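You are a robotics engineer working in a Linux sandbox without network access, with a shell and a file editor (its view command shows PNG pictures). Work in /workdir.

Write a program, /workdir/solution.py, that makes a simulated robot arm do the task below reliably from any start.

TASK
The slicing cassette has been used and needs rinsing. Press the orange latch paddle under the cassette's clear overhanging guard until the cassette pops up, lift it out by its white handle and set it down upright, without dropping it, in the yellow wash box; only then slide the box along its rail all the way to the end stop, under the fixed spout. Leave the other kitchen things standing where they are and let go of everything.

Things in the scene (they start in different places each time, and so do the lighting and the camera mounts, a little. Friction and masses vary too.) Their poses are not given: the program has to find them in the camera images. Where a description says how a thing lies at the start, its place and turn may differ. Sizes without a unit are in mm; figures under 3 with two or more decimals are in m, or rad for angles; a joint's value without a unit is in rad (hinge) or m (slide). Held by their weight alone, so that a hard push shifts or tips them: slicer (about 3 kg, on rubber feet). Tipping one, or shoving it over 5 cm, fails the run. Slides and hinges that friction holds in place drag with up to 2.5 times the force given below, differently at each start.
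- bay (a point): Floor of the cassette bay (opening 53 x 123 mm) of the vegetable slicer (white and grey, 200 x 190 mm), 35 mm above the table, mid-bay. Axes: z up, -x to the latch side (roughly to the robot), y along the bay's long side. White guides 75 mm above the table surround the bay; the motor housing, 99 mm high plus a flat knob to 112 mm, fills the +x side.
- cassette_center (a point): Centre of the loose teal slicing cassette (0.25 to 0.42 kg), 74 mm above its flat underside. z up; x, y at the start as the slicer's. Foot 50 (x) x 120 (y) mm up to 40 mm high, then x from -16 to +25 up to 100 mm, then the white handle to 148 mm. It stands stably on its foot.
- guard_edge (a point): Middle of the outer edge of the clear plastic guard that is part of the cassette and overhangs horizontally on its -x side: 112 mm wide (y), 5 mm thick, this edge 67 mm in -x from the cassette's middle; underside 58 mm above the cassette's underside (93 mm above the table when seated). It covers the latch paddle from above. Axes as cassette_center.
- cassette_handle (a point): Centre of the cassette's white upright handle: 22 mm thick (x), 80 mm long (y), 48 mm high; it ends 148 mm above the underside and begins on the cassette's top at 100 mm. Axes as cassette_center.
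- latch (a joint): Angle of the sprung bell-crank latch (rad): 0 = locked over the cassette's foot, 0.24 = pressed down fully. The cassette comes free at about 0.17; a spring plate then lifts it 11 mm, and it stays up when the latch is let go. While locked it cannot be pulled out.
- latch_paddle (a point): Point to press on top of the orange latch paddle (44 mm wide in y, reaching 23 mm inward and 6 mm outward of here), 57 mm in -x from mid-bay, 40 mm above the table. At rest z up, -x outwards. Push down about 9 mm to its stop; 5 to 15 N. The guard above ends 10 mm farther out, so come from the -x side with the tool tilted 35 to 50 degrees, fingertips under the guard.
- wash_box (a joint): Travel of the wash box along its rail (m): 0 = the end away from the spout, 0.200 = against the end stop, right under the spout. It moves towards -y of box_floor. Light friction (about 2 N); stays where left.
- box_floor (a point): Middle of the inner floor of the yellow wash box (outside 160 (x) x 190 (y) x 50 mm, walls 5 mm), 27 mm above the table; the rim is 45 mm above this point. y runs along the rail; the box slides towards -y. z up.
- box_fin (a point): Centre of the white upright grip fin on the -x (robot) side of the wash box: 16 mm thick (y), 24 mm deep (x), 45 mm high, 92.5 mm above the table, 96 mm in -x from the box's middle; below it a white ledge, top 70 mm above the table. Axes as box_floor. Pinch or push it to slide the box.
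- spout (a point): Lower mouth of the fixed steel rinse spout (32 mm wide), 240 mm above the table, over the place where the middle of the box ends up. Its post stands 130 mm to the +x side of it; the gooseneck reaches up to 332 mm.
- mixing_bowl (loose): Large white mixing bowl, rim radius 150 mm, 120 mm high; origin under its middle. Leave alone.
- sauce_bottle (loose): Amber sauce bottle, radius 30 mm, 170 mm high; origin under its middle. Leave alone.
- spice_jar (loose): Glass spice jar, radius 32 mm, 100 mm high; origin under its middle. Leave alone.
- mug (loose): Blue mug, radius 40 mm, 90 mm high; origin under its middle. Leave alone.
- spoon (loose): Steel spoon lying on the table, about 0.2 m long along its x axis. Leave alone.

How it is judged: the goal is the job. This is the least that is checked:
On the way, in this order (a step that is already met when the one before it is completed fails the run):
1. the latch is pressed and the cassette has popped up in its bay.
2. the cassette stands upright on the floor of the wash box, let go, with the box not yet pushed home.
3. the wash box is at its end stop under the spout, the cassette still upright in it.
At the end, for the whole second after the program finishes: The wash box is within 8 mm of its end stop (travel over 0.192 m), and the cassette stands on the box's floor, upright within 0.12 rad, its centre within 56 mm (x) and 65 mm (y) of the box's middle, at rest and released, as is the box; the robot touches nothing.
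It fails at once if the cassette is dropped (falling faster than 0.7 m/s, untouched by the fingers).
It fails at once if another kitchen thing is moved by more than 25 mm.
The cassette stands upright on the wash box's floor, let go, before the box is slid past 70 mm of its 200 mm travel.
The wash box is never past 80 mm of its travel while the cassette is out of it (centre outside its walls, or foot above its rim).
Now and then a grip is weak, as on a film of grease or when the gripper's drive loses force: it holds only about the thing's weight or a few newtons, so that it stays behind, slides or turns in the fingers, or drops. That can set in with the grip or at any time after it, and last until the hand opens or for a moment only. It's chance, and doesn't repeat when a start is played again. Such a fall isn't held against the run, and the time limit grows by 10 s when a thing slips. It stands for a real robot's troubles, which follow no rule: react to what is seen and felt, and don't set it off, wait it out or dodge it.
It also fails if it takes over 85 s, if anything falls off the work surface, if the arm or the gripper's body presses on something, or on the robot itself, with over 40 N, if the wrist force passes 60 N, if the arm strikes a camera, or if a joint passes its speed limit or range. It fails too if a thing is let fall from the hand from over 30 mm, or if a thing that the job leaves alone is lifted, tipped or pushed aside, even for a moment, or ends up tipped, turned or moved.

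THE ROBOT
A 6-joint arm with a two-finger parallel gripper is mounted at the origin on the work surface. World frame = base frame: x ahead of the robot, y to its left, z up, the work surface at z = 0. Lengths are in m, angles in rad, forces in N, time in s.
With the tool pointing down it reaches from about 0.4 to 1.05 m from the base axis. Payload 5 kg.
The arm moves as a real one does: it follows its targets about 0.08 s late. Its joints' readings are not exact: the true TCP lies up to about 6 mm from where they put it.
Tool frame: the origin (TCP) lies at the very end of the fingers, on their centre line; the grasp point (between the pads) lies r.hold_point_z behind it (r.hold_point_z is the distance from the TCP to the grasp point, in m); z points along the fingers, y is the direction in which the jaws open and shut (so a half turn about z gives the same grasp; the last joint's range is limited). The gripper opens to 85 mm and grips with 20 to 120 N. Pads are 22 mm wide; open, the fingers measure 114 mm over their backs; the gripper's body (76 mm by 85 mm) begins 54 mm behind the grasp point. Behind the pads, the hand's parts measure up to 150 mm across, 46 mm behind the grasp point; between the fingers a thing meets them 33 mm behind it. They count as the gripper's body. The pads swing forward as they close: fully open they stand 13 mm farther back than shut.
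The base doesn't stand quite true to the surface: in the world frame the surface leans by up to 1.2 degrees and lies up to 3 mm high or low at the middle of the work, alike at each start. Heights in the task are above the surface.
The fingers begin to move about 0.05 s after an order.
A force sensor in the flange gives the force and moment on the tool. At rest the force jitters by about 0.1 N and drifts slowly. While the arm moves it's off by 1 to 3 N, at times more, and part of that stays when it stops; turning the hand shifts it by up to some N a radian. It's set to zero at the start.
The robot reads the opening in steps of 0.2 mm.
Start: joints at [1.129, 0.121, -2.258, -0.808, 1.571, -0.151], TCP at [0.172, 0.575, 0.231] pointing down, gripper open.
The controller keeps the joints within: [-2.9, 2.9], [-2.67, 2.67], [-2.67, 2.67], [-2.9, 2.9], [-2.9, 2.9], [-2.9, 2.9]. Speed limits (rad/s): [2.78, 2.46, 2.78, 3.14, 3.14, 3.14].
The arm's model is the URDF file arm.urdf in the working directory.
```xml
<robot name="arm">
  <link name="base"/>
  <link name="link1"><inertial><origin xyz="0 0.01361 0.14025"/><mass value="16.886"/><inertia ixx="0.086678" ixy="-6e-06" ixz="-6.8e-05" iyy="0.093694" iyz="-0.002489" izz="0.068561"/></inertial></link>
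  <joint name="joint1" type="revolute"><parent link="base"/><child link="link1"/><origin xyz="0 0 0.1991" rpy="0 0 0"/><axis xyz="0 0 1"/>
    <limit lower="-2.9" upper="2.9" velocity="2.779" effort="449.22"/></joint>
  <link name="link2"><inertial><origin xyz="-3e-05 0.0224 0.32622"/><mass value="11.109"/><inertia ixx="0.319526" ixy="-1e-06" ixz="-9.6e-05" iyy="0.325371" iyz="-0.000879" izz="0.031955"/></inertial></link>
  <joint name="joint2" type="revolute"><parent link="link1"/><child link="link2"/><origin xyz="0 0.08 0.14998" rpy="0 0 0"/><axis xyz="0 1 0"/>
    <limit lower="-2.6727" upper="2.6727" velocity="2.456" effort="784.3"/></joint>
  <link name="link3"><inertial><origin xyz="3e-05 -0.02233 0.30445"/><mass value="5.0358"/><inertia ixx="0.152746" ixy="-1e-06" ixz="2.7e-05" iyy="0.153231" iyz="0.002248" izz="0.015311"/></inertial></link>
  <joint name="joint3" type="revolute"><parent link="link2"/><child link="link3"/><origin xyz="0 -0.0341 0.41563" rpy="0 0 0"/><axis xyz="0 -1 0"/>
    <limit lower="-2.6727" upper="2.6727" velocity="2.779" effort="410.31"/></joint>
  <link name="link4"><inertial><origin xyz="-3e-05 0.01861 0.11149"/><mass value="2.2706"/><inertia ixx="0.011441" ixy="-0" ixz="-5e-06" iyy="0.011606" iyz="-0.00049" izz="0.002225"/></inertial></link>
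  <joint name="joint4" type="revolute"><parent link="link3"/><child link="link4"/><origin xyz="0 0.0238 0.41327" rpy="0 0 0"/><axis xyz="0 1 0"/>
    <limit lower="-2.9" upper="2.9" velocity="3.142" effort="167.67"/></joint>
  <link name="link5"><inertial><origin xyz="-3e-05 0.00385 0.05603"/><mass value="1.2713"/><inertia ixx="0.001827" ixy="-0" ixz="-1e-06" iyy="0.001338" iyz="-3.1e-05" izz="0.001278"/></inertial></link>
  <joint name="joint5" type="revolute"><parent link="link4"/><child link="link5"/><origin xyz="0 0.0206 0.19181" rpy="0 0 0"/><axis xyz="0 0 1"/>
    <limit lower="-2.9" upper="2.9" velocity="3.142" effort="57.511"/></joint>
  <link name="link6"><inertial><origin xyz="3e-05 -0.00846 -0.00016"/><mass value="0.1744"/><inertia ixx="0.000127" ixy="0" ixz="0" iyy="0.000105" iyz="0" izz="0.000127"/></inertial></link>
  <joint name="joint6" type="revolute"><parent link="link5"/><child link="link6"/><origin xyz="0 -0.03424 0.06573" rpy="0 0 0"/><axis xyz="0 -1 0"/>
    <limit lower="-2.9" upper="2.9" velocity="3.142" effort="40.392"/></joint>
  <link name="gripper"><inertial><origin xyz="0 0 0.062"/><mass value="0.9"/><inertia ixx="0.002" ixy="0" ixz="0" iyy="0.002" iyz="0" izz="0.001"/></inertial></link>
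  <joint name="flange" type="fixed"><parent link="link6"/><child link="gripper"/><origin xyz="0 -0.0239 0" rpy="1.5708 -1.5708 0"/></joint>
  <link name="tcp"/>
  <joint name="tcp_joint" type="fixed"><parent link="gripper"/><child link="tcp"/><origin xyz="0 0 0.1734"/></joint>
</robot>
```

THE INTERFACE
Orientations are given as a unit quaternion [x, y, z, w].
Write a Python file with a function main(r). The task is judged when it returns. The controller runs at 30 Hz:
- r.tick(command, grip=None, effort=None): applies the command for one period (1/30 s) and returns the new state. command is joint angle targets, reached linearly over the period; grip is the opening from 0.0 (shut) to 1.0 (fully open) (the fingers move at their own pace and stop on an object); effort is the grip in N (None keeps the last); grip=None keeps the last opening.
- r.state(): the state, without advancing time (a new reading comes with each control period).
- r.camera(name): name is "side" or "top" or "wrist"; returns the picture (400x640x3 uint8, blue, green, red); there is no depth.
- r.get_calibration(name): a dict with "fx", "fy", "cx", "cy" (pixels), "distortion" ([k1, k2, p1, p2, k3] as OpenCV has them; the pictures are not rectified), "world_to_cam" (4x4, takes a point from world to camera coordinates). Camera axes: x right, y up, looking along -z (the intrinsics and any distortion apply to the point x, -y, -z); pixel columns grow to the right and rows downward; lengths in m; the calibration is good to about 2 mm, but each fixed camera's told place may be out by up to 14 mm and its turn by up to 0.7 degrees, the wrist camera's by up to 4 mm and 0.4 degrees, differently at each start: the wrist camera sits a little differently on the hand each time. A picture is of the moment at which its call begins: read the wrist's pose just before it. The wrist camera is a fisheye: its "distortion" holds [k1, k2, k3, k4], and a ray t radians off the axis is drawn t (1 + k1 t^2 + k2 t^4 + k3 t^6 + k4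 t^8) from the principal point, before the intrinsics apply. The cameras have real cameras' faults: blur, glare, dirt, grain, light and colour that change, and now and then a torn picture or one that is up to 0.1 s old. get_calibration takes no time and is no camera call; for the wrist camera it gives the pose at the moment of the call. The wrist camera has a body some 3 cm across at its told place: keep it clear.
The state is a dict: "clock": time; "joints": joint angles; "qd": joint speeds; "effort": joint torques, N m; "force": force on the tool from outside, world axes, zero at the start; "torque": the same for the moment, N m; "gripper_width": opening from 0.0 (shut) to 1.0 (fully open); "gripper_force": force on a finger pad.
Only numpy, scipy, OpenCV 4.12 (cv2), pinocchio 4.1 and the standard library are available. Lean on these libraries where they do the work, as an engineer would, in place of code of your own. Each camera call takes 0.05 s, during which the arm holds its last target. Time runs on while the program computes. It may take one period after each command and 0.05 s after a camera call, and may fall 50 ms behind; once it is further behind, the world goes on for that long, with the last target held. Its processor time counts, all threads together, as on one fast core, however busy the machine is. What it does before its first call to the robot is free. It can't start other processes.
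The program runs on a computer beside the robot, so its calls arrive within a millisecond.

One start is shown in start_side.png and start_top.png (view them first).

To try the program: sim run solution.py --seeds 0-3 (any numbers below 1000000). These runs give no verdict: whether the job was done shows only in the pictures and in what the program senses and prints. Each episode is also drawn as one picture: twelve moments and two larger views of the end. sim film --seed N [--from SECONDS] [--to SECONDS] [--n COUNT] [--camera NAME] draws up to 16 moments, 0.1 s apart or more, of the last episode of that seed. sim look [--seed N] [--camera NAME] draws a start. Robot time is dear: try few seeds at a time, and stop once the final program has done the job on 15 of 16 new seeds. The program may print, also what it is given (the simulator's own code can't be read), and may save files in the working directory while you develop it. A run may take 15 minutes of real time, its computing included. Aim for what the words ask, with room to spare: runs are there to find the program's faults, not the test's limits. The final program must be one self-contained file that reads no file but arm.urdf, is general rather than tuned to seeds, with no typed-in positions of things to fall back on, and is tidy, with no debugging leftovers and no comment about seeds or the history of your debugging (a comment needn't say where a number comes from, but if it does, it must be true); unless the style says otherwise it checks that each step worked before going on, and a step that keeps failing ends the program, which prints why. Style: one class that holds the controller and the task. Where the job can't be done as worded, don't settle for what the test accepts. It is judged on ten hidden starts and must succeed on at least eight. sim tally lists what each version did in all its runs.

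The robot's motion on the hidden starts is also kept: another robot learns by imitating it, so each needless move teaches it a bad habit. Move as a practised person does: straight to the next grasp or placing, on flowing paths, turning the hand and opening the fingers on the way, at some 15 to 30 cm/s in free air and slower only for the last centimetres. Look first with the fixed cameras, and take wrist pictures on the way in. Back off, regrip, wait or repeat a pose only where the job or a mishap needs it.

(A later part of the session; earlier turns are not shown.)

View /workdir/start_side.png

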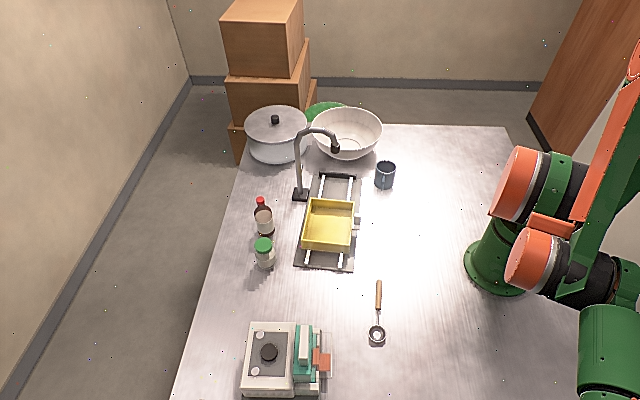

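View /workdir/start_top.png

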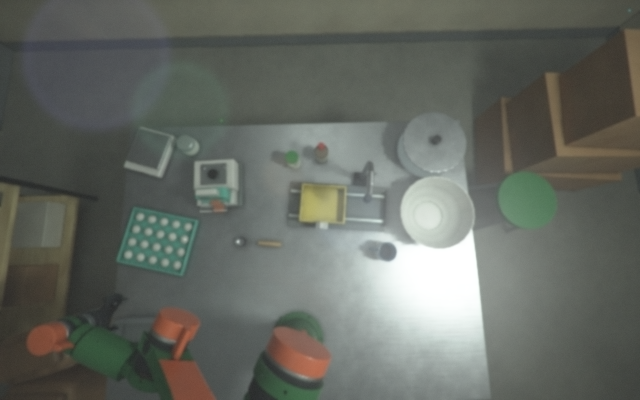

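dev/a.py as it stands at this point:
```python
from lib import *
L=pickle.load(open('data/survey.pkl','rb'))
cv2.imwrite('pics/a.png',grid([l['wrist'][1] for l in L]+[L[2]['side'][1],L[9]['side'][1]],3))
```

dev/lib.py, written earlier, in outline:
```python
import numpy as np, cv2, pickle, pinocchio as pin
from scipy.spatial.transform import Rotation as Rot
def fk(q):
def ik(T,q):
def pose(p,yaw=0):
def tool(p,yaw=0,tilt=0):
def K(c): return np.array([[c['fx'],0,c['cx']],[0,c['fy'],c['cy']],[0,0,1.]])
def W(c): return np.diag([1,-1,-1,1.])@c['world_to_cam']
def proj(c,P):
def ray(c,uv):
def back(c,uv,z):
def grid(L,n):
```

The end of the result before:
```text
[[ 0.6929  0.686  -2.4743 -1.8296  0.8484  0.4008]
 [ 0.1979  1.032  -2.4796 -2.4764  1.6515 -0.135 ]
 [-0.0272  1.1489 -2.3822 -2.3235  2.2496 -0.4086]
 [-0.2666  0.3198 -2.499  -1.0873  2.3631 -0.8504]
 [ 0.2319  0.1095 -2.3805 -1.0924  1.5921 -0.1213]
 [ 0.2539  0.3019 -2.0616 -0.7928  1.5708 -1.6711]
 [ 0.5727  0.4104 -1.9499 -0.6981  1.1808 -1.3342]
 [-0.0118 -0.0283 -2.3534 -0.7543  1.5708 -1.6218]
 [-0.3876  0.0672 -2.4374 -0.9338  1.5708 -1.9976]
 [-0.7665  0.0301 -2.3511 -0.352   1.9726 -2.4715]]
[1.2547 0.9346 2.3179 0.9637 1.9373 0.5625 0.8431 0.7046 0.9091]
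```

```bash
cd /workdir; sed -i 's/,.7),1,1)/,.7),1.5,1)/' dev/survey.py; sim run dev/survey.py --seeds 1; python3 dev/a.py
```

View /workdir/pics/a.png

```text
seed 1: ran (19.33 s)
  peaks (forces smoothed over 0.04 s; joint_speed as a share of its limit): {'wrist_N': 1.54, 'joint_speed': 0.61}
seed 1 drawn, picture: /workdir/pics/film_16_1.png
1 run
```

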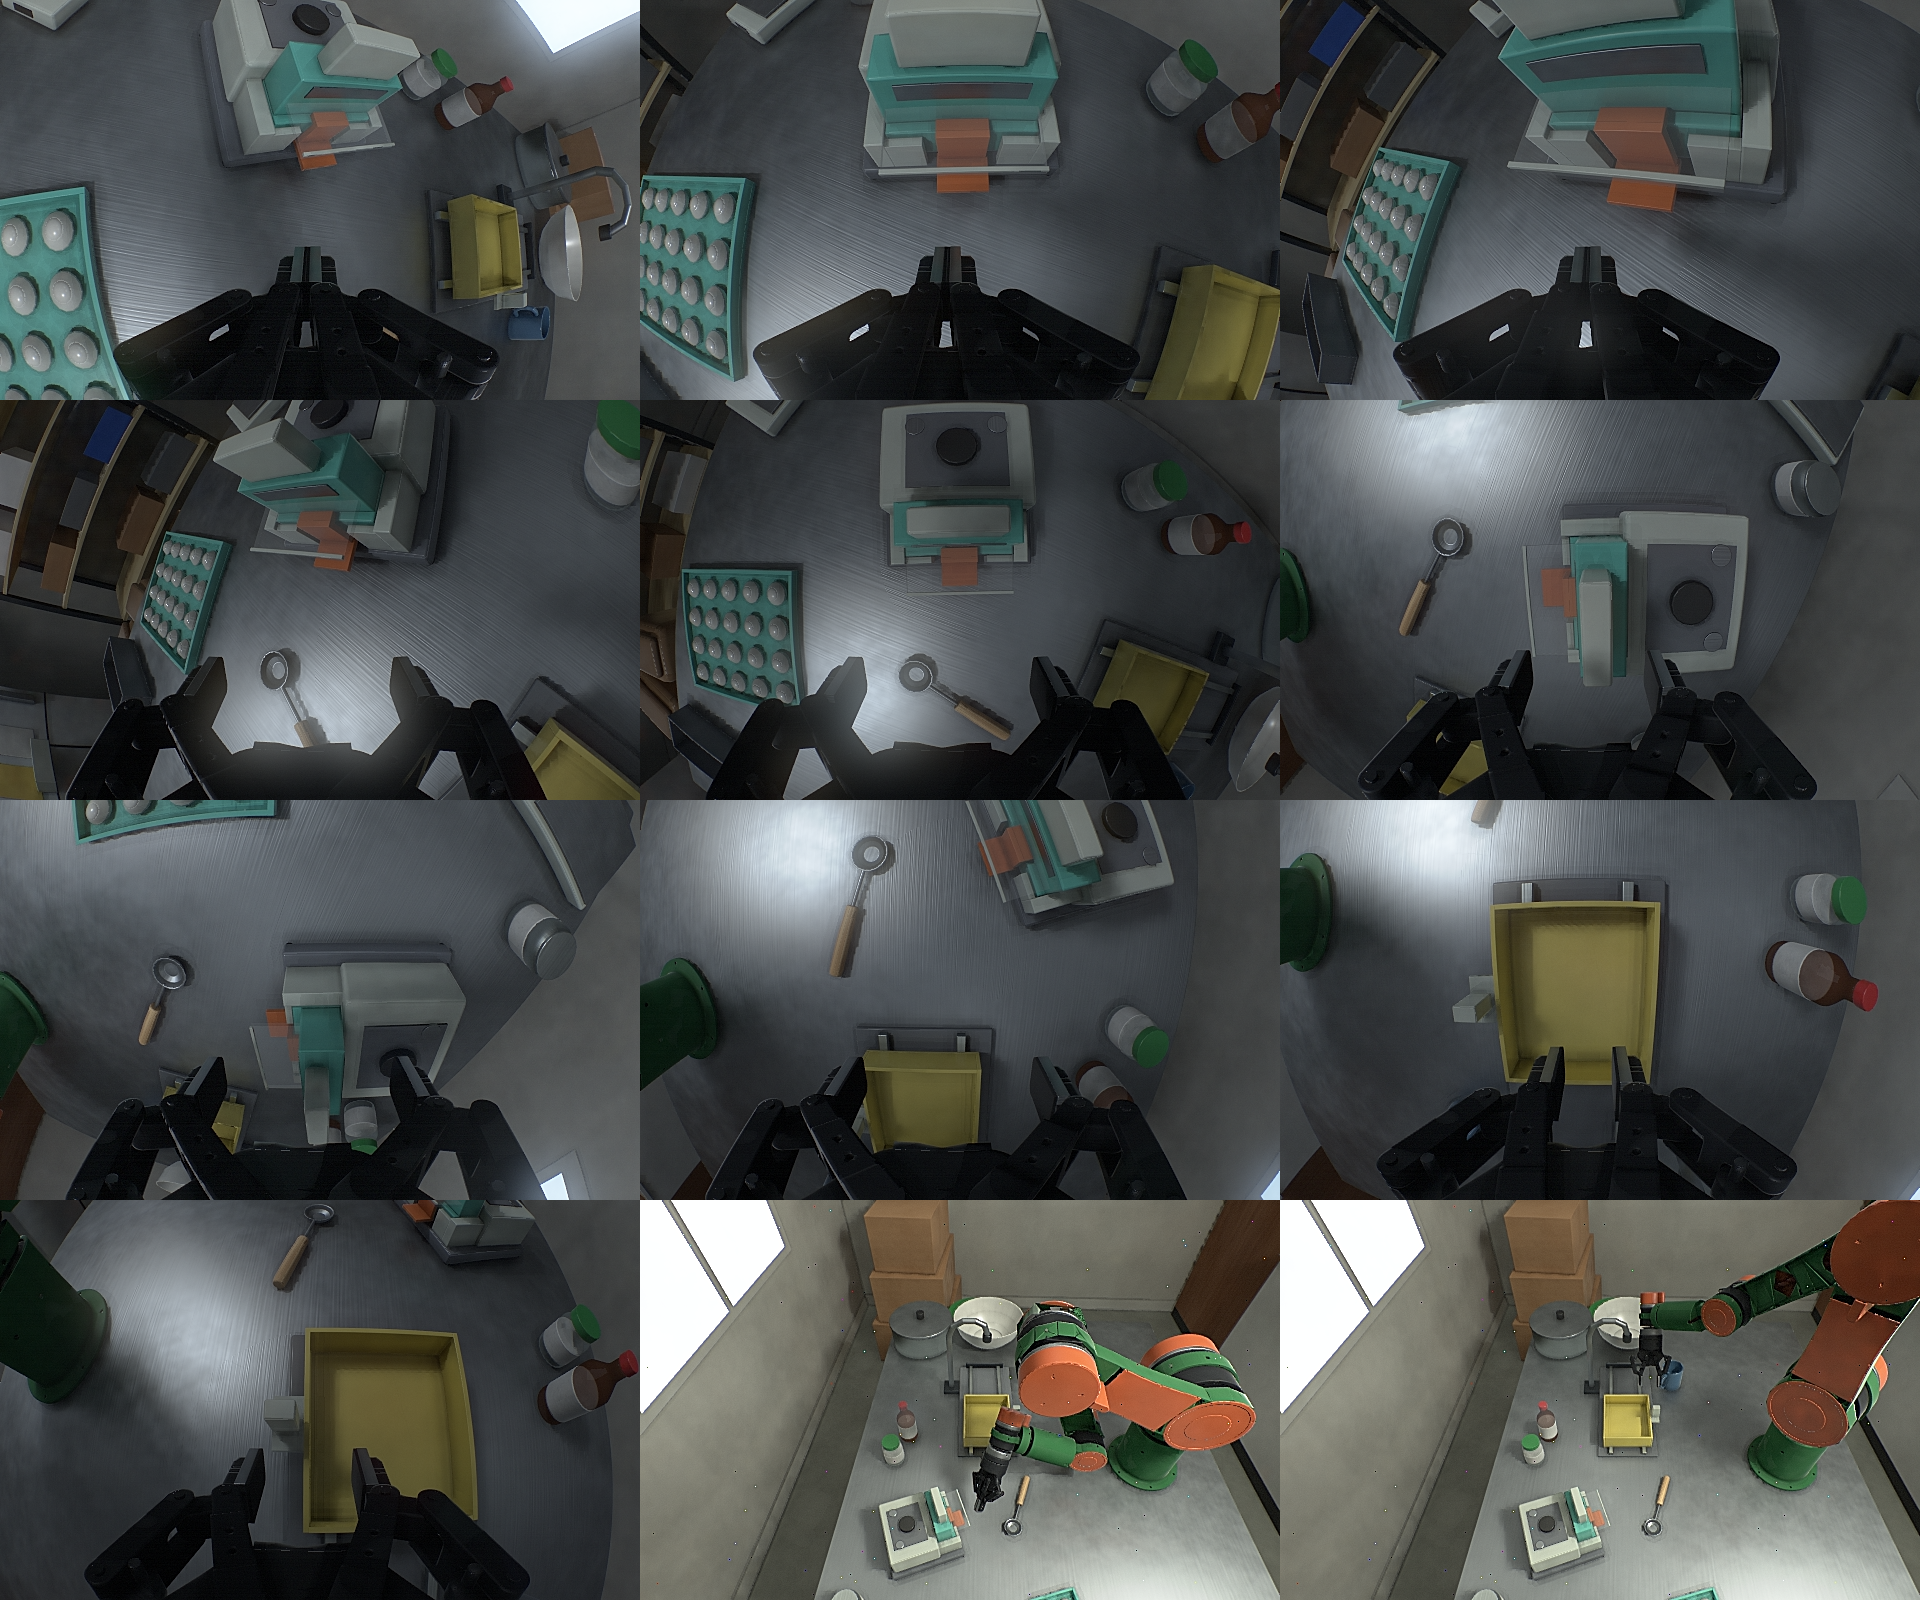

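```bash
cd /workdir; cat > dev/a.py <<'E'
from lib import *
L=pickle.load(open('data/survey.pkl','rb'))
def cr(i,x,y): 
    im=cv2.resize(L[i]['wrist'][1][y:y+225,x:x+300],None,fx=3,fy=3,interpolation=cv2.INTER_CUBIC);return cv2.convertScaleAbs(im,alpha=1.7)
cv2.imwrite('pics/a.png',grid([cr(0,150,0),cr(2,215,0),cr(3,190,0),cr(5,210,80)],2))
E
python3 dev/a.py
```

View /workdir/pics/a.png

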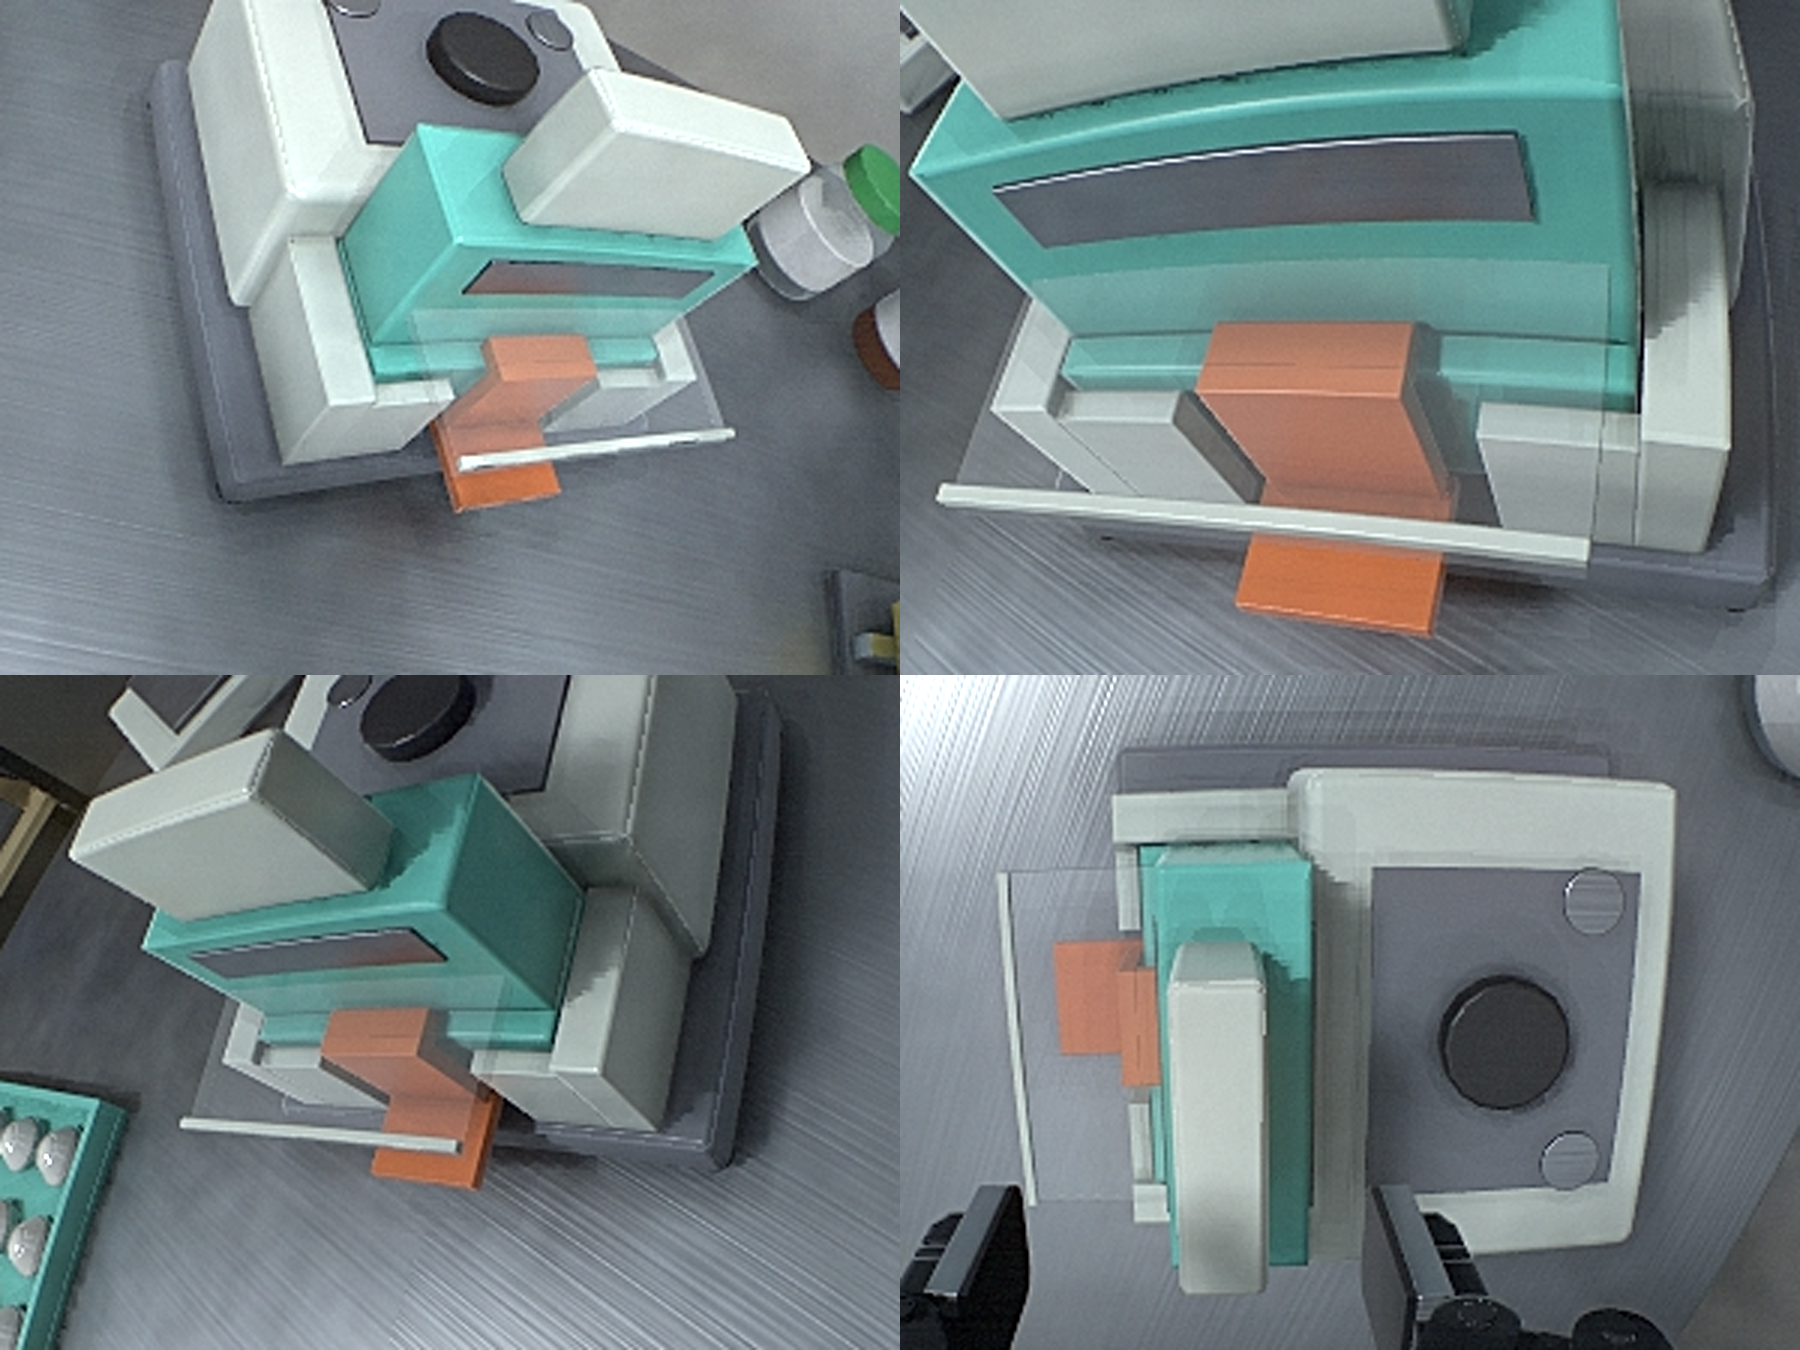

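```bash
cd /workdir; cat > dev/tri.py <<'E'
from lib import *
from scipy.optimize import least_squares as ls
L=pickle.load(open('data/survey.pkl','rb'))
off={0:((150,0),(0,0)),2:((215,0),(900,0)),3:((190,0),(0,675)),5:((210,80),(900,675))}
uv=lambda v,p:(np.array(p)-off[v][1]+.5)/3-.5+off[v][0]
P={'body-+':({0:(458,240),2:(912,172),3:(143,945),5:(1157,865)},(-16,60,135)),
'body--':({0:(757,262),2:(1620,88),3:(443,905)},(-16,-60,135)),
'body++':({0:(419,125),5:(1311,863)},(25,60,135)),'body+-':({3:(478,775),5:(1308,1264)},(25,-60,135)),
'pad+':({0:(455,506),2:(1237,603),3:(373,1168),5:(1056,942)},(-63,22,40)),'pad-':({0:(560,490),2:(1430,630),3:(475,1186),5:(1061,1053)},(-63,-22,40)),
'win+top':({0:(492,262),2:(993,187),3:(190,955)},None),'win-top':({0:(714,271),2:(1517,133),3:(413,930)},None),'win+bot':({0:(465,293),2:(1044,247),3:(217,976)},None),'win-bot':({0:(685,297),2:(1532,220),3:(444,961)},None),
'hook-+':({0:(499,380),2:(1197,390),3:(321,1056),5:(1121,968)},None),'hook--':({0:(597,374),2:(1404,398),3:(417,1055),5:(1124,1086)},None),'hook++':({0:(487,338),2:(1217,323),3:(333,1010)},None),'hook+-':({0:(583,336),2:(1414,323),3:(427,1008)},None),
'strip+':({0:(461,463),2:(938,493),3:(181,1124),5:(999,874)},None),'strip-':({0:(735,432),2:(1588,550),3:(457,1146),5:(1029,1205)},None),
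'guide+out':({0:(331,404),2:(991,408),3:(223,1060),5:(1113,796)},None),'guide+in':({0:(374,401),2:(1046,412),5:(1114,842)},None),'guide-out':({0:(698,377),2:(1729,448),3:(603,1071),5:(1135,1221)},None),'guide-in':({2:(1642,443),3:(551,1067),5:(1134,1186)},None),
'guide+bot':({0:(283,464)},None),'guide-bot':({2:(1704,551),3:(657,1130)},None),
'front-in':({2:(1478,433),3:(471,1068),5:(1129,1103)},None),'front+in':({0:(441,399),2:(1172,423),5:(1119,930)},None),
'panel-+':({0:(366,143),5:(1372,868)},None),'panel--':({3:(546,791),5:(1366,1195)},None),'panel++':({5:(1640,872)},None),
'hous-+':({0:(291,195),5:(1298,776)},None),'hous--':({2:(1745,100),3:(627,838)},None),
'knob':({0:(485,52),3:(415,708),5:(1510,1045)},None),'base-+':({0:(222,490),5:(1118,750)},None),'base--':({2:(1768,580),3:(718,1150)},None),
'handle-+':({0:(614,120),3:(72,853),5:(1170,982)},None),'handle--':({0:(808,163),3:(255,792),5:(1180,1292)},None)}
def tri(o): return ls(lambda X:np.concatenate([proj(L[v]['wrist'][0],X)[0]-uv(v,p) for v,p in o.items()]),[.62,.25,.07],x_scale=.001)
X={k:tri(o) for k,(o,_) in P.items() if len(o)>1}
A=np.array([P[k][1] for k in P if P[k][1]])/1000;Bw=np.array([X[k].x for k in P if P[k][1]])
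R=Rot.align_vectors(Bw-Bw.mean(0),A-A.mean(0))[0];t=Bw.mean(0)-R.apply(A.mean(0));print(t,R.as_euler('xyz',degrees=True))
for k,x in X.items():print(k,np.round(R.inv().apply(x.x-t)*1000,1),np.abs(x.fun).max().round(1))
for p,z in(((1640,872),.1),((1675,785),.097),((1632,1238),.097),((1608,752),.02),((1568,1045),.112)):print(p,R.inv().apply(back(L[5]['wrist'][0],[uv(5,p)],z+t[2])[0]-t)*1000)
c=L[8]['wrist'][0];B=np.linalg.inv(pose((.506,-.118,0),.04))
for p,z in(((211,105),.072),((380,103),.072),((223,283),.072),((214,82),.008),((385,80),.008),((187,177),.07),((173,207),.115),((173,222),.115)):print(p,(B@np.r_[back(c,[p],z)[0],1])*1000)
E
python3 dev/tri.py
```

```text
[ 0.6344  0.2489 -0.0069] [-1.322  -0.3659 20.359 ]
body-+ [-17.3  60.  137.2] 4.2
body-- [-13.7 -59.2 133.7] 1.1
body++ [ 25.1  58.4 132.2] 2.4
body+- [ 24.7 -61.  138.2] 0.9
pad+ [-63.4  23.4  39. ] 4.0
pad- [-63.4 -21.6  39.7] 3.1
win+top [-17.3  47.1 127.9] 0.6
win-top [-14.8 -44.  125.7] 0.8
win+bot [-18.5  47.2 111.4] 2.9
win-bot [-16.6 -43.6 109.4] 1.3
hook-+ [-34.5  21.3  82.2] 3.8
hook-- [-34.2 -19.9  82.5] 3.8
hook++ [-18.1  23.   81.2] 0.9
hook+- [-17.7 -17.7  81. ] 1.4
strip+ [-68.2  56.  103.4] 4.4
strip- [-65.7 -56.6 101.9] 3.6
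guide+out [-36.3  78.2  77.2] 3.9
guide+in [-36.1  62.9  74.9] 4.0
guide-out [-32.8 -77.2  73.7] 3.2
guide-in [-34.4 -61.9  75.6] 3.0
guide-bot [-33.8 -75.9  27.3] 0.9
front-in [-34.6 -32.   72.8] 1.7
front+in [-34.8  33.8  68.1] 5.6
panel-+ [48.2 54.2 95.1] 2.4
panel-- [ 47.2 -55.7 102.3] 0.9
hous-+ [25.3 83.5 94.8] 3.3
hous-- [ 31.4 -81.   94.8] 0.2
knob [ 91.1   1.8 108.3] 3.5
base-+ [-38.9  96.4   9.9] 3.4
base-- [-33.6 -92.9  14.5] 0.5
handle-+ [ -9.9  38.  183.7] 4.6
handle-- [ -8.7 -40.1 183.3] 4.5
(1640, 872) [136.9103  54.9882 100.4231]
(1675, 785) [150.1989  85.0027  98.03  ]
(1632, 1238) [157.1161 -83.7496  94.0915]
(1608, 752) [158.8737  97.8909  21.25  ]
(1568, 1045) [110.8203  -0.8581 111.3044]
(211, 105) [ -75.5869   86.1969   72.     1000.    ]
(380, 103) [  80.9909   85.4297   72.     1000.    ]
(223, 283) [ -81.9317 -104.8865   72.     1000.    ]
(214, 82) [ -94.504   114.9125    8.     1000.    ]
(385, 80) [ 100.2622  113.9665    8.     1000.    ]
(187, 177) [-107.2057   16.6058   70.     1000.    ]
(173, 207) [-103.6803    0.0908  115.     1000.    ]
(173, 222) [-106.2028  -14.2063  115.     1000.    ]
```

```bash
cd /workdir; cat > dev/vision.py <<'E'
"""Rinse job: unlatch the slicer's cassette, stand it in the wash box, slide the box under the spout.

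Things are modelled as sets of coloured cuboids. They are found by matching these models to the
fixed cameras' pictures, and refined on the way in by fitting their edges in wrist pictures.
"""
from collections import deque
from types import SimpleNamespace

import cv2
import numpy as np
import pinocchio as pin
from scipy.spatial.transform import Rotation

cv2.setNumThreads(1)

# ---------------------------------------------------------------------------------- shapes

TABLE, WHITE, GREY, BLACK, TEAL, ORANGE, YELLOW = range(7)
# Look of each material: brightness, red against green, yellow against blue (see make_view).
LOOKS = np.array([[0, 0, 0], [.2, 0, .03], [-.08, 0, 0], [-.4, 0, 0],
                  [.04, -.45, -.13], [.02, .45, .5], [.03, .08, .7]], np.float32)


def make_model(parts):
    """Cuboids (material, x0, x1, y0, y1, z0, z1 in mm), with sample points along their edges."""
    parts = np.array(parts, float)
    low, high = parts[:, 1::2] / 1000, parts[:, 2::2] / 1000
    points, directions = [], []
    for corner, size in zip(low, high - low):
        for axis in range(3):
            count = int(min(size[axis] / .004, size[axis] / .012 + 4))
            for side in ((0, 0), (0, 1), (1, 0), (1, 1)):
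                for k in range(count):
                    points.append(corner + size * np.roll([(k + .5) / count, *side], axis))
                    directions.append(np.eye(3)[axis])
    return SimpleNamespace(low=low, high=high, material=parts[:, 0].astype(int),
                           points=np.array(points), directions=np.array(directions))


def raised(parts, height):
    return [(*part[:5], part[5] + 1000 * height, part[6] + 1000 * height) for part in parts]


# The cassette's origin is the middle of its underside; the slicer's is on the table below
# mid-bay, and the wash box's on the table below its middle.
CASSETTE_PARTS = [
    (TEAL, -25, 25, -60, 60, 0, 40),          # foot
    (TEAL, -16, 25, -60, 60, 40, 100),        # body
    (WHITE, -11, 11, -40, 40, 100, 148),      # handle
    (GREY, -16.8, -15, -45, 45, 75, 91),      # blade
    (WHITE, -67, -64, -56, 56, 63, 67)]       # strip on the guard's edge
SLICER_PARTS = [
    (ORANGE, -63, -30, -22, 22, 36, 40),      # paddle
    (ORANGE, -34, -27, -20, 20, 40, 82),      # latch upright
    (ORANGE, -27, -18, -20, 20, 76, 82),      # latch hook
    (WHITE, -34, 27, 61.5, 77, 25, 75),       # guides
    (WHITE, -34, 27, -77, -61.5, 25, 75),
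    (WHITE, -34, -26.5, 32, 61.5, 25, 71),
    (WHITE, -34, -26.5, -61.5, -32, 25, 71),
    (WHITE, 27, 152, -84, 84, 25, 98),        # motor housing
    (GREY, 48, 138, -55, 55, 98, 100),        # top panel
    (BLACK, 74, 108, -17, 17, 100, 112)]      # knob
BOX_PARTS = [
    (YELLOW, -80, 80, -95, 95, 22, 27),       # floor
    (YELLOW, -80, -75, -95, 95, 22, 72),      # walls
    (YELLOW, 75, 80, -95, 95, 22, 72),
    (YELLOW, -80, 80, -95, -90, 22, 72),
    (YELLOW, -80, 80, 90, 95, 22, 72),
    (WHITE, -108, -84, -8, 8, 70, 115),       # fin
    (WHITE, -108, -80, -22, 22, 60, 70)]      # ledge
BAY_FLOOR, POP_UP, BOX_FLOOR = .035, .011, .027

CASSETTE = make_model(CASSETTE_PARTS)
SLICER = make_model(SLICER_PARTS)
SLICER_LOCKED = make_model(SLICER_PARTS + raised(CASSETTE_PARTS, BAY_FLOOR))
SLICER_POPPED = make_model(SLICER_PARTS + raised(CASSETTE_PARTS, BAY_FLOOR + POP_UP))
BOX = make_model(BOX_PARTS)
# In the tool frame: the pads of the fully open hand.
OPEN_PADS = make_model([(BLACK, -11, 11, 42.5, 49.5, -42, -13),
                        (BLACK, -11, 11, -49.5, -42.5, -42, -13)])


def hand_outline(gap):
    """Cuboids in the tool frame that cover what the hand hides from the wrist camera."""
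    inner, outer = gap / 2 - .002, gap / 2 + .016
    return SimpleNamespace(low=np.array([[-.014, inner, -.06], [-.014, -outer, -.06], [-.5, -.072, -.14]]),
                           high=np.array([[.014, outer, 0], [.014, -inner, 0], [.02, .072, -.045]]),
                           material=np.full(3, BLACK))


# -------------------------------------------------------------------------------- geometry

def frame(position=(0, 0, 0), axes="z", angles=0.):
    """Homogeneous pose from a position and Euler angles."""
    pose = np.eye(4)
    pose[:3, :3] = Rotation.from_euler(axes, angles).as_matrix()
    pose[:3, 3] = position
    return pose


def apply(pose, points):
    return np.asarray(points) @ pose[:3, :3].T + pose[:3, 3]


def shifted(pose, offset):
    result = pose.copy()
    result[:3, 3] += offset
    return result


def unit(vectors):
    return vectors / (np.linalg.norm(vectors, axis=-1, keepdims=True) + 1e-12)


def cast(model, origin, rays, shrink=0.):
    """First hit of each ray on a model: distance in ray lengths, and material (TABLE if none)."""
    near, far = 0., np.inf
    for axis in range(3):
        inverse = 1 / (rays[:, axis] + 1e-12)
        a = np.outer(model.low[:, axis] + shrink - origin[axis], inverse)
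        b = np.outer(model.high[:, axis] - shrink - origin[axis], inverse)
        near, far = np.maximum(near, np.minimum(a, b)), np.minimum(far, np.maximum(a, b))
    near[near > far] = np.inf
    distance = near.min(0)
    return distance, np.where(np.isfinite(distance), model.material[near.argmin(0)], TABLE)


# ---------------------------------------------------------------------------------- vision

def make_view(image, calibration):
    """A picture with its camera, and colour features that depend little on the lighting."""
    colour = image.astype(np.float32)
    sample = colour[::8, ::8].reshape(-1, 3)
    level = sample.mean(1, keepdims=True)
    usable = (level[:, 0] >= np.percentile(level, 25)) & (level[:, 0] <= np.percentile(level, 75))
    colour /= np.median((sample[usable] + 1) / (level[usable] + 1), axis=0) * (np.median(level) + 1)
    mix = np.array([[.13, .14, .13], [0, -1, 1], [-1, .5, .5]], np.float32)
    features = cv2.transform(cv2.log(cv2.GaussianBlur(colour, (0, 0), .7) + .12), mix)
    return SimpleNamespace(colour=colour, features=features,
                           pose=np.linalg.inv(calibration["world_to_cam"]) @ np.diag([1., -1, -1, 1]),
                           focal=np.array([calibration["fx"], calibration["fy"]]),
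                           centre=np.array([calibration["cx"], calibration["cy"]]),
                           distortion=np.array(calibration["distortion"], float))


def project(view, points):
    """World points to pixels."""
    local = (points - view.pose[:3, 3]) @ view.pose[:3, :3]
    local[:, 2] = np.maximum(local[:, 2], 1e-3)
    if len(view.distortion) == 4:
        flat = cv2.fisheye.distortPoints((local[:, :2] / local[:, 2:])[None], np.eye(3), view.distortion)
    else:
        flat = cv2.projectPoints(local, np.zeros(3), np.zeros(3), np.eye(3), view.distortion)[0]
    return flat.reshape(-1, 2) * view.focal + view.centre


def sight_lines(view, pixels):
    """Pixels to unit rays in the world."""
    lens = cv2.fisheye if len(view.distortion) == 4 else cv2
    flat = ((pixels - view.centre) / view.focal).reshape(-1, 1, 2)
    flat = lens.undistortPoints(flat, np.eye(3), view.distortion).reshape(-1, 2)
    return unit(np.c_[flat, np.ones(len(flat))]) @ view.pose[:3, :3].T


def at_height(view, pixel, height):
    ray = sight_lines(view, np.asarray(pixel, float))[0]
    return view.pose[:3, 3] + ray * (height - view.pose[2, 3]) / ray[2]


def in_picture(view, pixels, margin=3):
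    return ((pixels > margin) & (pixels < np.array(view.colour.shape[1::-1]) - 1 - margin)).all(-1)


def sample(image, pixels):
    return cv2.remap(image, pixels.astype(np.float32), None, cv2.INTER_LINEAR, borderMode=cv2.BORDER_REPLICATE)


def unhidden(view, points, occluders):
    """Which world points the (model, pose) pairs in occluders leave in sight."""
    free = np.ones(len(points), bool)
    for model, pose in occluders:
        to_model = np.linalg.inv(pose)
        eye = apply(to_model, view.pose[:3, 3])
        free &= cast(model, eye, apply(to_model, points) - eye, -.003)[0] > 1
    return free


def match(view, model, pose, reach, cells=24):
    """Slide the model's drawing over the picture by up to reach; gives (correlation, moved pose)."""
    outline = project(view, apply(pose, model.points[::7]))
    middle = apply(pose, model.points.mean(0))
    low = np.maximum(outline.min(0), 0)
    high = np.minimum(outline.max(0), view.colour.shape[1::-1])
    if (high - low).min() < 8:
        return -1., pose
    step = (high - low).max() / cells
    slack = int(np.ceil(reach * view.focal[0] / np.linalg.norm(middle - view.pose[:3, 3]) / step))
    counts = ((high - low) / step).astype(int)
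    grid = low + step * np.stack(np.meshgrid(*(np.arange(-1 - slack, n + 2 + slack) for n in counts)), -1)
    inner = grid[slack:-slack, slack:-slack]
    eye = apply(np.linalg.inv(pose), view.pose[:3, 3])
    material = cast(model, eye, sight_lines(view, inner) @ pose[:3, :3])[1]
    drawing = cv2.GaussianBlur(LOOKS[material.reshape(inner.shape[:2])], (0, 0), .7)
    seen = cv2.GaussianBlur(sample(view.features, grid), (0, 0), .7)
    _, score, _, best = cv2.minMaxLoc(cv2.matchTemplate(seen, drawing, cv2.TM_CCOEFF_NORMED))
    pixel = project(view, middle[None])[0] + step * (np.array(best) - slack)
    return score, shifted(pose, at_height(view, pixel, middle[2]) - middle)


def colour_spots(view, materials, height, count):
    """Places within the arm's reach where all of the given colours lie close together."""
    chroma = cv2.resize(view.features, None, fx=.5, fy=.5, interpolation=cv2.INTER_AREA)[..., 1:]
    strength = 1.
    for material in materials:
        hue = unit(LOOKS[material, 1:])
        likeness = chroma @ hue - 1.5 * np.abs(chroma @ np.array([-hue[1], hue[0]]))
        strength = strength * cv2.GaussianBlur(np.clip(likeness - .04, 0, .25), (0, 0), 4)
    spots = []
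    for _ in range(25):
        _, peak, _, pixel = cv2.minMaxLoc(strength)
        if peak <= 0 or len(spots) == count:
            break
        cv2.circle(strength, pixel, 12, 0, -1)
        spot = at_height(view, 2 * np.array(pixel) + .5, height)
        if spot[0] > 0 and .3 < np.hypot(*spot[:2]) < 1.:
            spots.append(spot)
    return spots


def find_edges(view, model, pose, reach, occluders):
    """Look across the model's visible colour borders for the same borders in the picture.

    Gives model points, the borders' normals in the picture, the pixels found and their weights.
    """
    eye = apply(np.linalg.inv(pose), view.pose[:3, 3])
    world = apply(pose, model.points)
    keep = cast(model, eye, model.points - eye, .0002)[0] > 1
    keep &= in_picture(view, project(view, world)) & unhidden(view, world, occluders)
    points, directions = model.points[keep], model.directions[keep]
    across = .001 * unit(np.cross(directions, points - eye))
    ahead, behind = (cast(model, eye, points + side * across - eye)[1] for side in (1, -1))
    keep = ahead != behind
    if keep.sum() < 12:
        return None
    points, directions, across = points[keep], directions[keep], across[keep]
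    expected = LOOKS[ahead[keep]] - LOOKS[behind[keep]]
    pixels = project(view, apply(pose, points))
    normals = unit(project(view, apply(pose, points + .001 * directions)) - pixels)[:, ::-1] * [1, -1]
    normals *= np.sign(((project(view, apply(pose, points + across)) - pixels) * normals).sum(1))[:, None]

    steps = np.arange(-reach - 1.5, reach + 2)
    profile = sample(view.features, pixels[:, None] + steps[:, None] * normals[:, None])
    change = profile[:, 3:] - profile[:, :-3]
    along = np.einsum("nsc,nc->ns", change, unit(expected))
    contrast = along - .4 * np.sqrt(np.maximum((change ** 2).sum(2) - along ** 2, 0))
    offsets = steps[3:] - 1.5
    best = (contrast * (1 - .4 * (offsets / reach) ** 2)).argmax(1)
    weights = np.clip(contrast[np.arange(len(best)), best] / np.linalg.norm(expected, axis=1) * 4 - .3, 0, 1)

    steps = offsets[best, None] + np.arange(-2, 2.1, .5)
    profile = sample(view.colour, pixels[:, None] + steps[..., None] * normals[:, None])
    slope = (np.diff(profile, axis=1) ** 2).sum(2) + 1e-9
    found = (slope * (steps[:, 1:] - .25)).sum(1) / slope.sum(1)
    return points, normals, pixels + found[:, None] * normals, weights


def fit(view, model, pose, spread, occluders=(), reaches=(8, 4, 2)):
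    """Refine a pose on the picture's edges; gives (share of the edges that agree, pose).

    spread says how far the pose may be out: x, y, z and the turns about them.
    """
    pivot = apply(pose, model.points.mean(0))

    def moved(change):
        turn = np.eye(4)
        turn[:3, :3] = pin.exp3(change[3:])
        return shifted(turn @ shifted(pose, -pivot), pivot + change[:3])

    change = np.zeros(6)
    prior = np.diag(4 / np.square(spread))
    for reach in reaches:
        edges = find_edges(view, model, moved(change), reach, occluders)
        if edges is None:
            return 0., pose
        points, normals, found, weights = edges
        world = apply(moved(change), points)
        pixels = project(view, world)
        slopes = np.stack([((project(view, world + 1e-4 * axis) - pixels) * normals).sum(1) / 1e-4
                           for axis in np.eye(3)], 1)
        jacobian = np.c_[slopes, np.cross(world - pivot - change[:3], slopes)]
        error = ((found - pixels) * normals).sum(1)
        for scale in np.geomspace(reach, reach / 4, 6):
            weighted = jacobian.T * (weights / (1 + (error / scale) ** 2))
            step = np.linalg.solve(weighted @ jacobian + prior, weighted @ error - prior @ change)
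            change += step
            error -= jacobian @ step
    return np.mean((np.abs(error) < 1.3) & (weights > .2)), moved(change)

E
cat > dev/vt.py <<'E'
from vision import *
import pickle,time
from lib import fk,grid
def draw(view,model,pose,z=3,size=(300,225),occ=()):
    im=np.clip(view.colour*110,0,255).astype(np.uint8);c=project(view,apply(pose,model.points.mean(0))[None])[0]
    o=np.clip(c-np.array(size)/2,0,np.array([640,400])-size).astype(int)
    im=cv2.resize(im[o[1]:o[1]+size[1],o[0]:o[0]+size[0]],None,fx=z,fy=z,interpolation=cv2.INTER_CUBIC)
    e=find_edges(view,model,pose,2,occ)
    if e:
      for p,f,w in zip(project(view,apply(pose,e[0])),e[2],e[3]):
        cv2.circle(im,tuple(np.round((p-o+.5)*z-.5).astype(int)),1 if z<3 else 2,(255,0,0) if w>.2 and np.linalg.norm(p-f)<1.3 else (0,0,255),-1)
    return im
def pp(T): return np.r_[T[:3,3]*1000,Rotation.from_matrix(T[:3,:3]).as_euler('XYZ',degrees=True)].round(1)
def mount(d,k=0):
    v=make_view(d['wrist'][1][k],d['wrist'][0]);T=fk(d['state']['joints']);v.pose=np.linalg.inv(T)@v.pose
    s,P=fit(v,OPEN_PADS,np.eye(4),[.004]*3+[1e-5]*3,reaches=(14,8,4,2));return v,s,P
E
cat > dev/t1.py <<'E'
from vt import *
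out=[];A=[]
for s in range(12):
    d=pickle.load(open(f'data/start_{s}.pkl','rb'))
    v,q,P=mount(d);print(s,round(q,2),pp(P)[:3],pp(mount(d,1)[2])[:3]);A.append(pp(P));out.append(draw(v,OPEN_PADS,P,3,(280,90)))
print(np.mean(A,0));cv2.imwrite('pics/a.png',grid(out[:8],2))
out=[]
for s in range(12):
    d=pickle.load(open(f'data/start_{s}.pkl','rb'))
    for n in('side','top'):
        t=time.process_time();v=make_view(d[n][1][0],d[n][0]);row=[]
        for m,mats,h,ox in((SLICER_LOCKED,(TEAL,ORANGE),.08,.025),(BOX,(YELLOW,),.04,0)):
            c=[max((match(v,m,frame((*p[:2],0),'z',y)@frame((ox,0,0)),.05) for y in np.radians([-40,-20,0,20,40])),key=lambda x:x[0]) for p in colour_spots(v,mats,h,3)]
            sc,P=max(c,key=lambda x:x[0]);q,P=fit(v,m,P,[.03,.03,.002,.005,.005,.3],reaches=(6,4,3,2));row+=[np.round([x[0] for x in c],2),round(q,2),pp(P)[[0,1,5]]];out.append(draw(v,m,P,2,(120,120)))
        print(s,n,*row,round(time.process_time()-t,3))
cv2.imwrite('pics/b.png',grid(out,8))
E
OMP_NUM_THREADS=1 python3 dev/t1.py
```

View /workdir/pics/a.png

```text
0 0.5 [-0.7  1.2 -2. ] [-0.8  1.3 -2.1]
1 0.42 [-0.6 -2.6 -1.8] [-0.6 -2.6 -1.9]
2 0.44 [-1.9  0.7 -0.5] [-1.9  0.7 -0.4]
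3 0.43 [ 1.4  0.2 -0.9] [ 1.4  0.2 -0.9]
4 0.48 [1.2 0.2 1.2] [1.1 0.2 1.2]
5 0.46 [3.4 1.  0.1] [3.4 1.  0.1]
6 0.46 [ 0.6  1.3 -3.3] [ 0.7  1.3 -3.2]
7 0.51 [ 0.9 -0.9 -0.3] [ 1.  -0.9 -0.4]
8 0.49 [-0.2 -1.4 -1.9] [-0.2 -1.4 -1.9]
9 0.4 [ 0.8  1.7 -2.4] [ 0.8  1.7 -2.3]
10 0.44 [-1.2 -2.3  0.8] [-1.1 -2.3  0.7]
11 0.36 [-1.5  0.7  2.1] [-1.9  0.8  1.8]
[ 0.1833 -0.0167 -0.7417  0.      0.      0.    ]
0 side [0.84 0.88] 0.86 [625.2 326.5   0.7] [0.9  0.87 0.86] 0.88 [604.   26.9  -5.3] 0.072
0 top [0.22 0.17 0.72] 0.66 [644.9 321.4  -0.4] [0.84 0.69 0.73] 0.76 [619.1  15.9  -8. ] 0.073
1 side [0.78 0.79] 0.9 [627.6 253.4  21.9] [0.92 0.82 0.8 ] 1.0 [ 506.  -118.3    2.6] 0.066
1 top [0.81 0.2  0.15] 0.8 [618.4 271.7  21.9] [0.91 0.6  0.75] 0.92 [ 499.7 -100.9    1.5] 0.072
2 side [0.83 0.31 0.8 ] 0.88 [672.2 231.2  26.3] [0.9  0.9  0.84] 0.97 [559.5 -66.6   6.1] 0.074
2 top [0.29 0.15 0.34] 0.63 [669.9 219.   27.3] [0.87 0.56 0.68] 0.87 [555.8 -86.9   4.1] 0.072
3 side [0.75] 0.9 [575.6 299.3  23.3] [0.88 0.88 0.78] 1.0 [525.1 -50.   -5.3] 0.062
3 top [0.25 0.16 0.19] 0.19 [ 93.8 808.1 -42.2] [0.85 0.53 0.74] 0.97 [524.9 -62.9  -6.1] 0.071
4 side [0.58 0.65 0.27] 0.8 [653.8 255.6  10.7] [0.81 0.79 0.79] 0.76 [653.4 -19.9  -3.8] 0.079
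4 top [0.28 0.82 0.11] 0.75 [647.1 247.9  10.6] [0.91 0.58 0.85] 0.96 [642.2 -31.3  -6.3] 0.076
5 side [0.14 0.78] 0.83 [629.9 327.   23.1] [0.75 0.75 0.75] 0.85 [634.1 -28.8  -5.3] 0.07
5 top [0.28 0.18 0.19] 0.18 [ 31.  786.5 -50.1] [0.89 0.63 0.75] 0.96 [632.2 -37.8  -7. ] 0.072
6 side [0.75 0.31 0.77] 0.81 [615.1 271.1  20.4] [0.87 0.84 0.79] 0.88 [580.8 -27.7  -5. ] 0.075
6 top [0.28 0.21 0.04] 0.23 [ 71.6 799.7 -34.1] [0.9  0.83 0.65] 0.98 [575.2 -43.2  -5.5] 0.072
7 side [0.57] 0.82 [641.5 313.5   7. ] [0.87 0.88 0.84] 0.96 [598.  -34.   -1.9] 0.068
7 top [0.3  0.18 0.57] 0.56 [635.4 301.8   7. ] [0.88 0.59] 0.93 [592.6 -49.2  -2.6] 0.07
8 side [0.56 0.44] 0.8 [579.8 296.   22.3] [0.84 0.79 0.79] 0.86 [534.4 -90.5  -3.8] 0.067
8 top [0.31 0.86 0.2 ] 0.75 [588.8 301.6  22.7] [0.91] 0.84 [547.4 -79.4  -3.3] 0.06
9 side [0.81 0.79] 0.84 [602.5 327.2  24.8] [0.92 0.9  0.82] 0.85 [531.5  46.3  -4.1] 0.069
9 top [0.26 0.31 0.68] 0.67 [621.  315.7  24.6] [0.86 0.66 0.69] 0.82 [545.7  26.7  -5.7] 0.073
10 side [0.77 0.22 0.8 ] 0.92 [596.  178.8  18.5] [0.93 0.88 0.88] 0.97 [ 603.4 -129.7    3.2] 0.074
10 top [0.25 0.18 0.83] 0.82 [598.8 160.1  18.4] [0.9  0.77 0.69] 0.98 [ 606.5 -151.6    1.9] 0.075
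11 side [0.64 0.4 ] 0.78 [502.3 190.8   1.1] [0.88 0.8  0.76] 0.91 [ 601.6 -125.1    0.6] 0.069
11 top [0.25 0.87 0.23] 0.73 [472.8 192.9   0.8] [0.9  0.75 0.7 ] 0.84 [ 570.9 -120.7    0.4] 0.074
```

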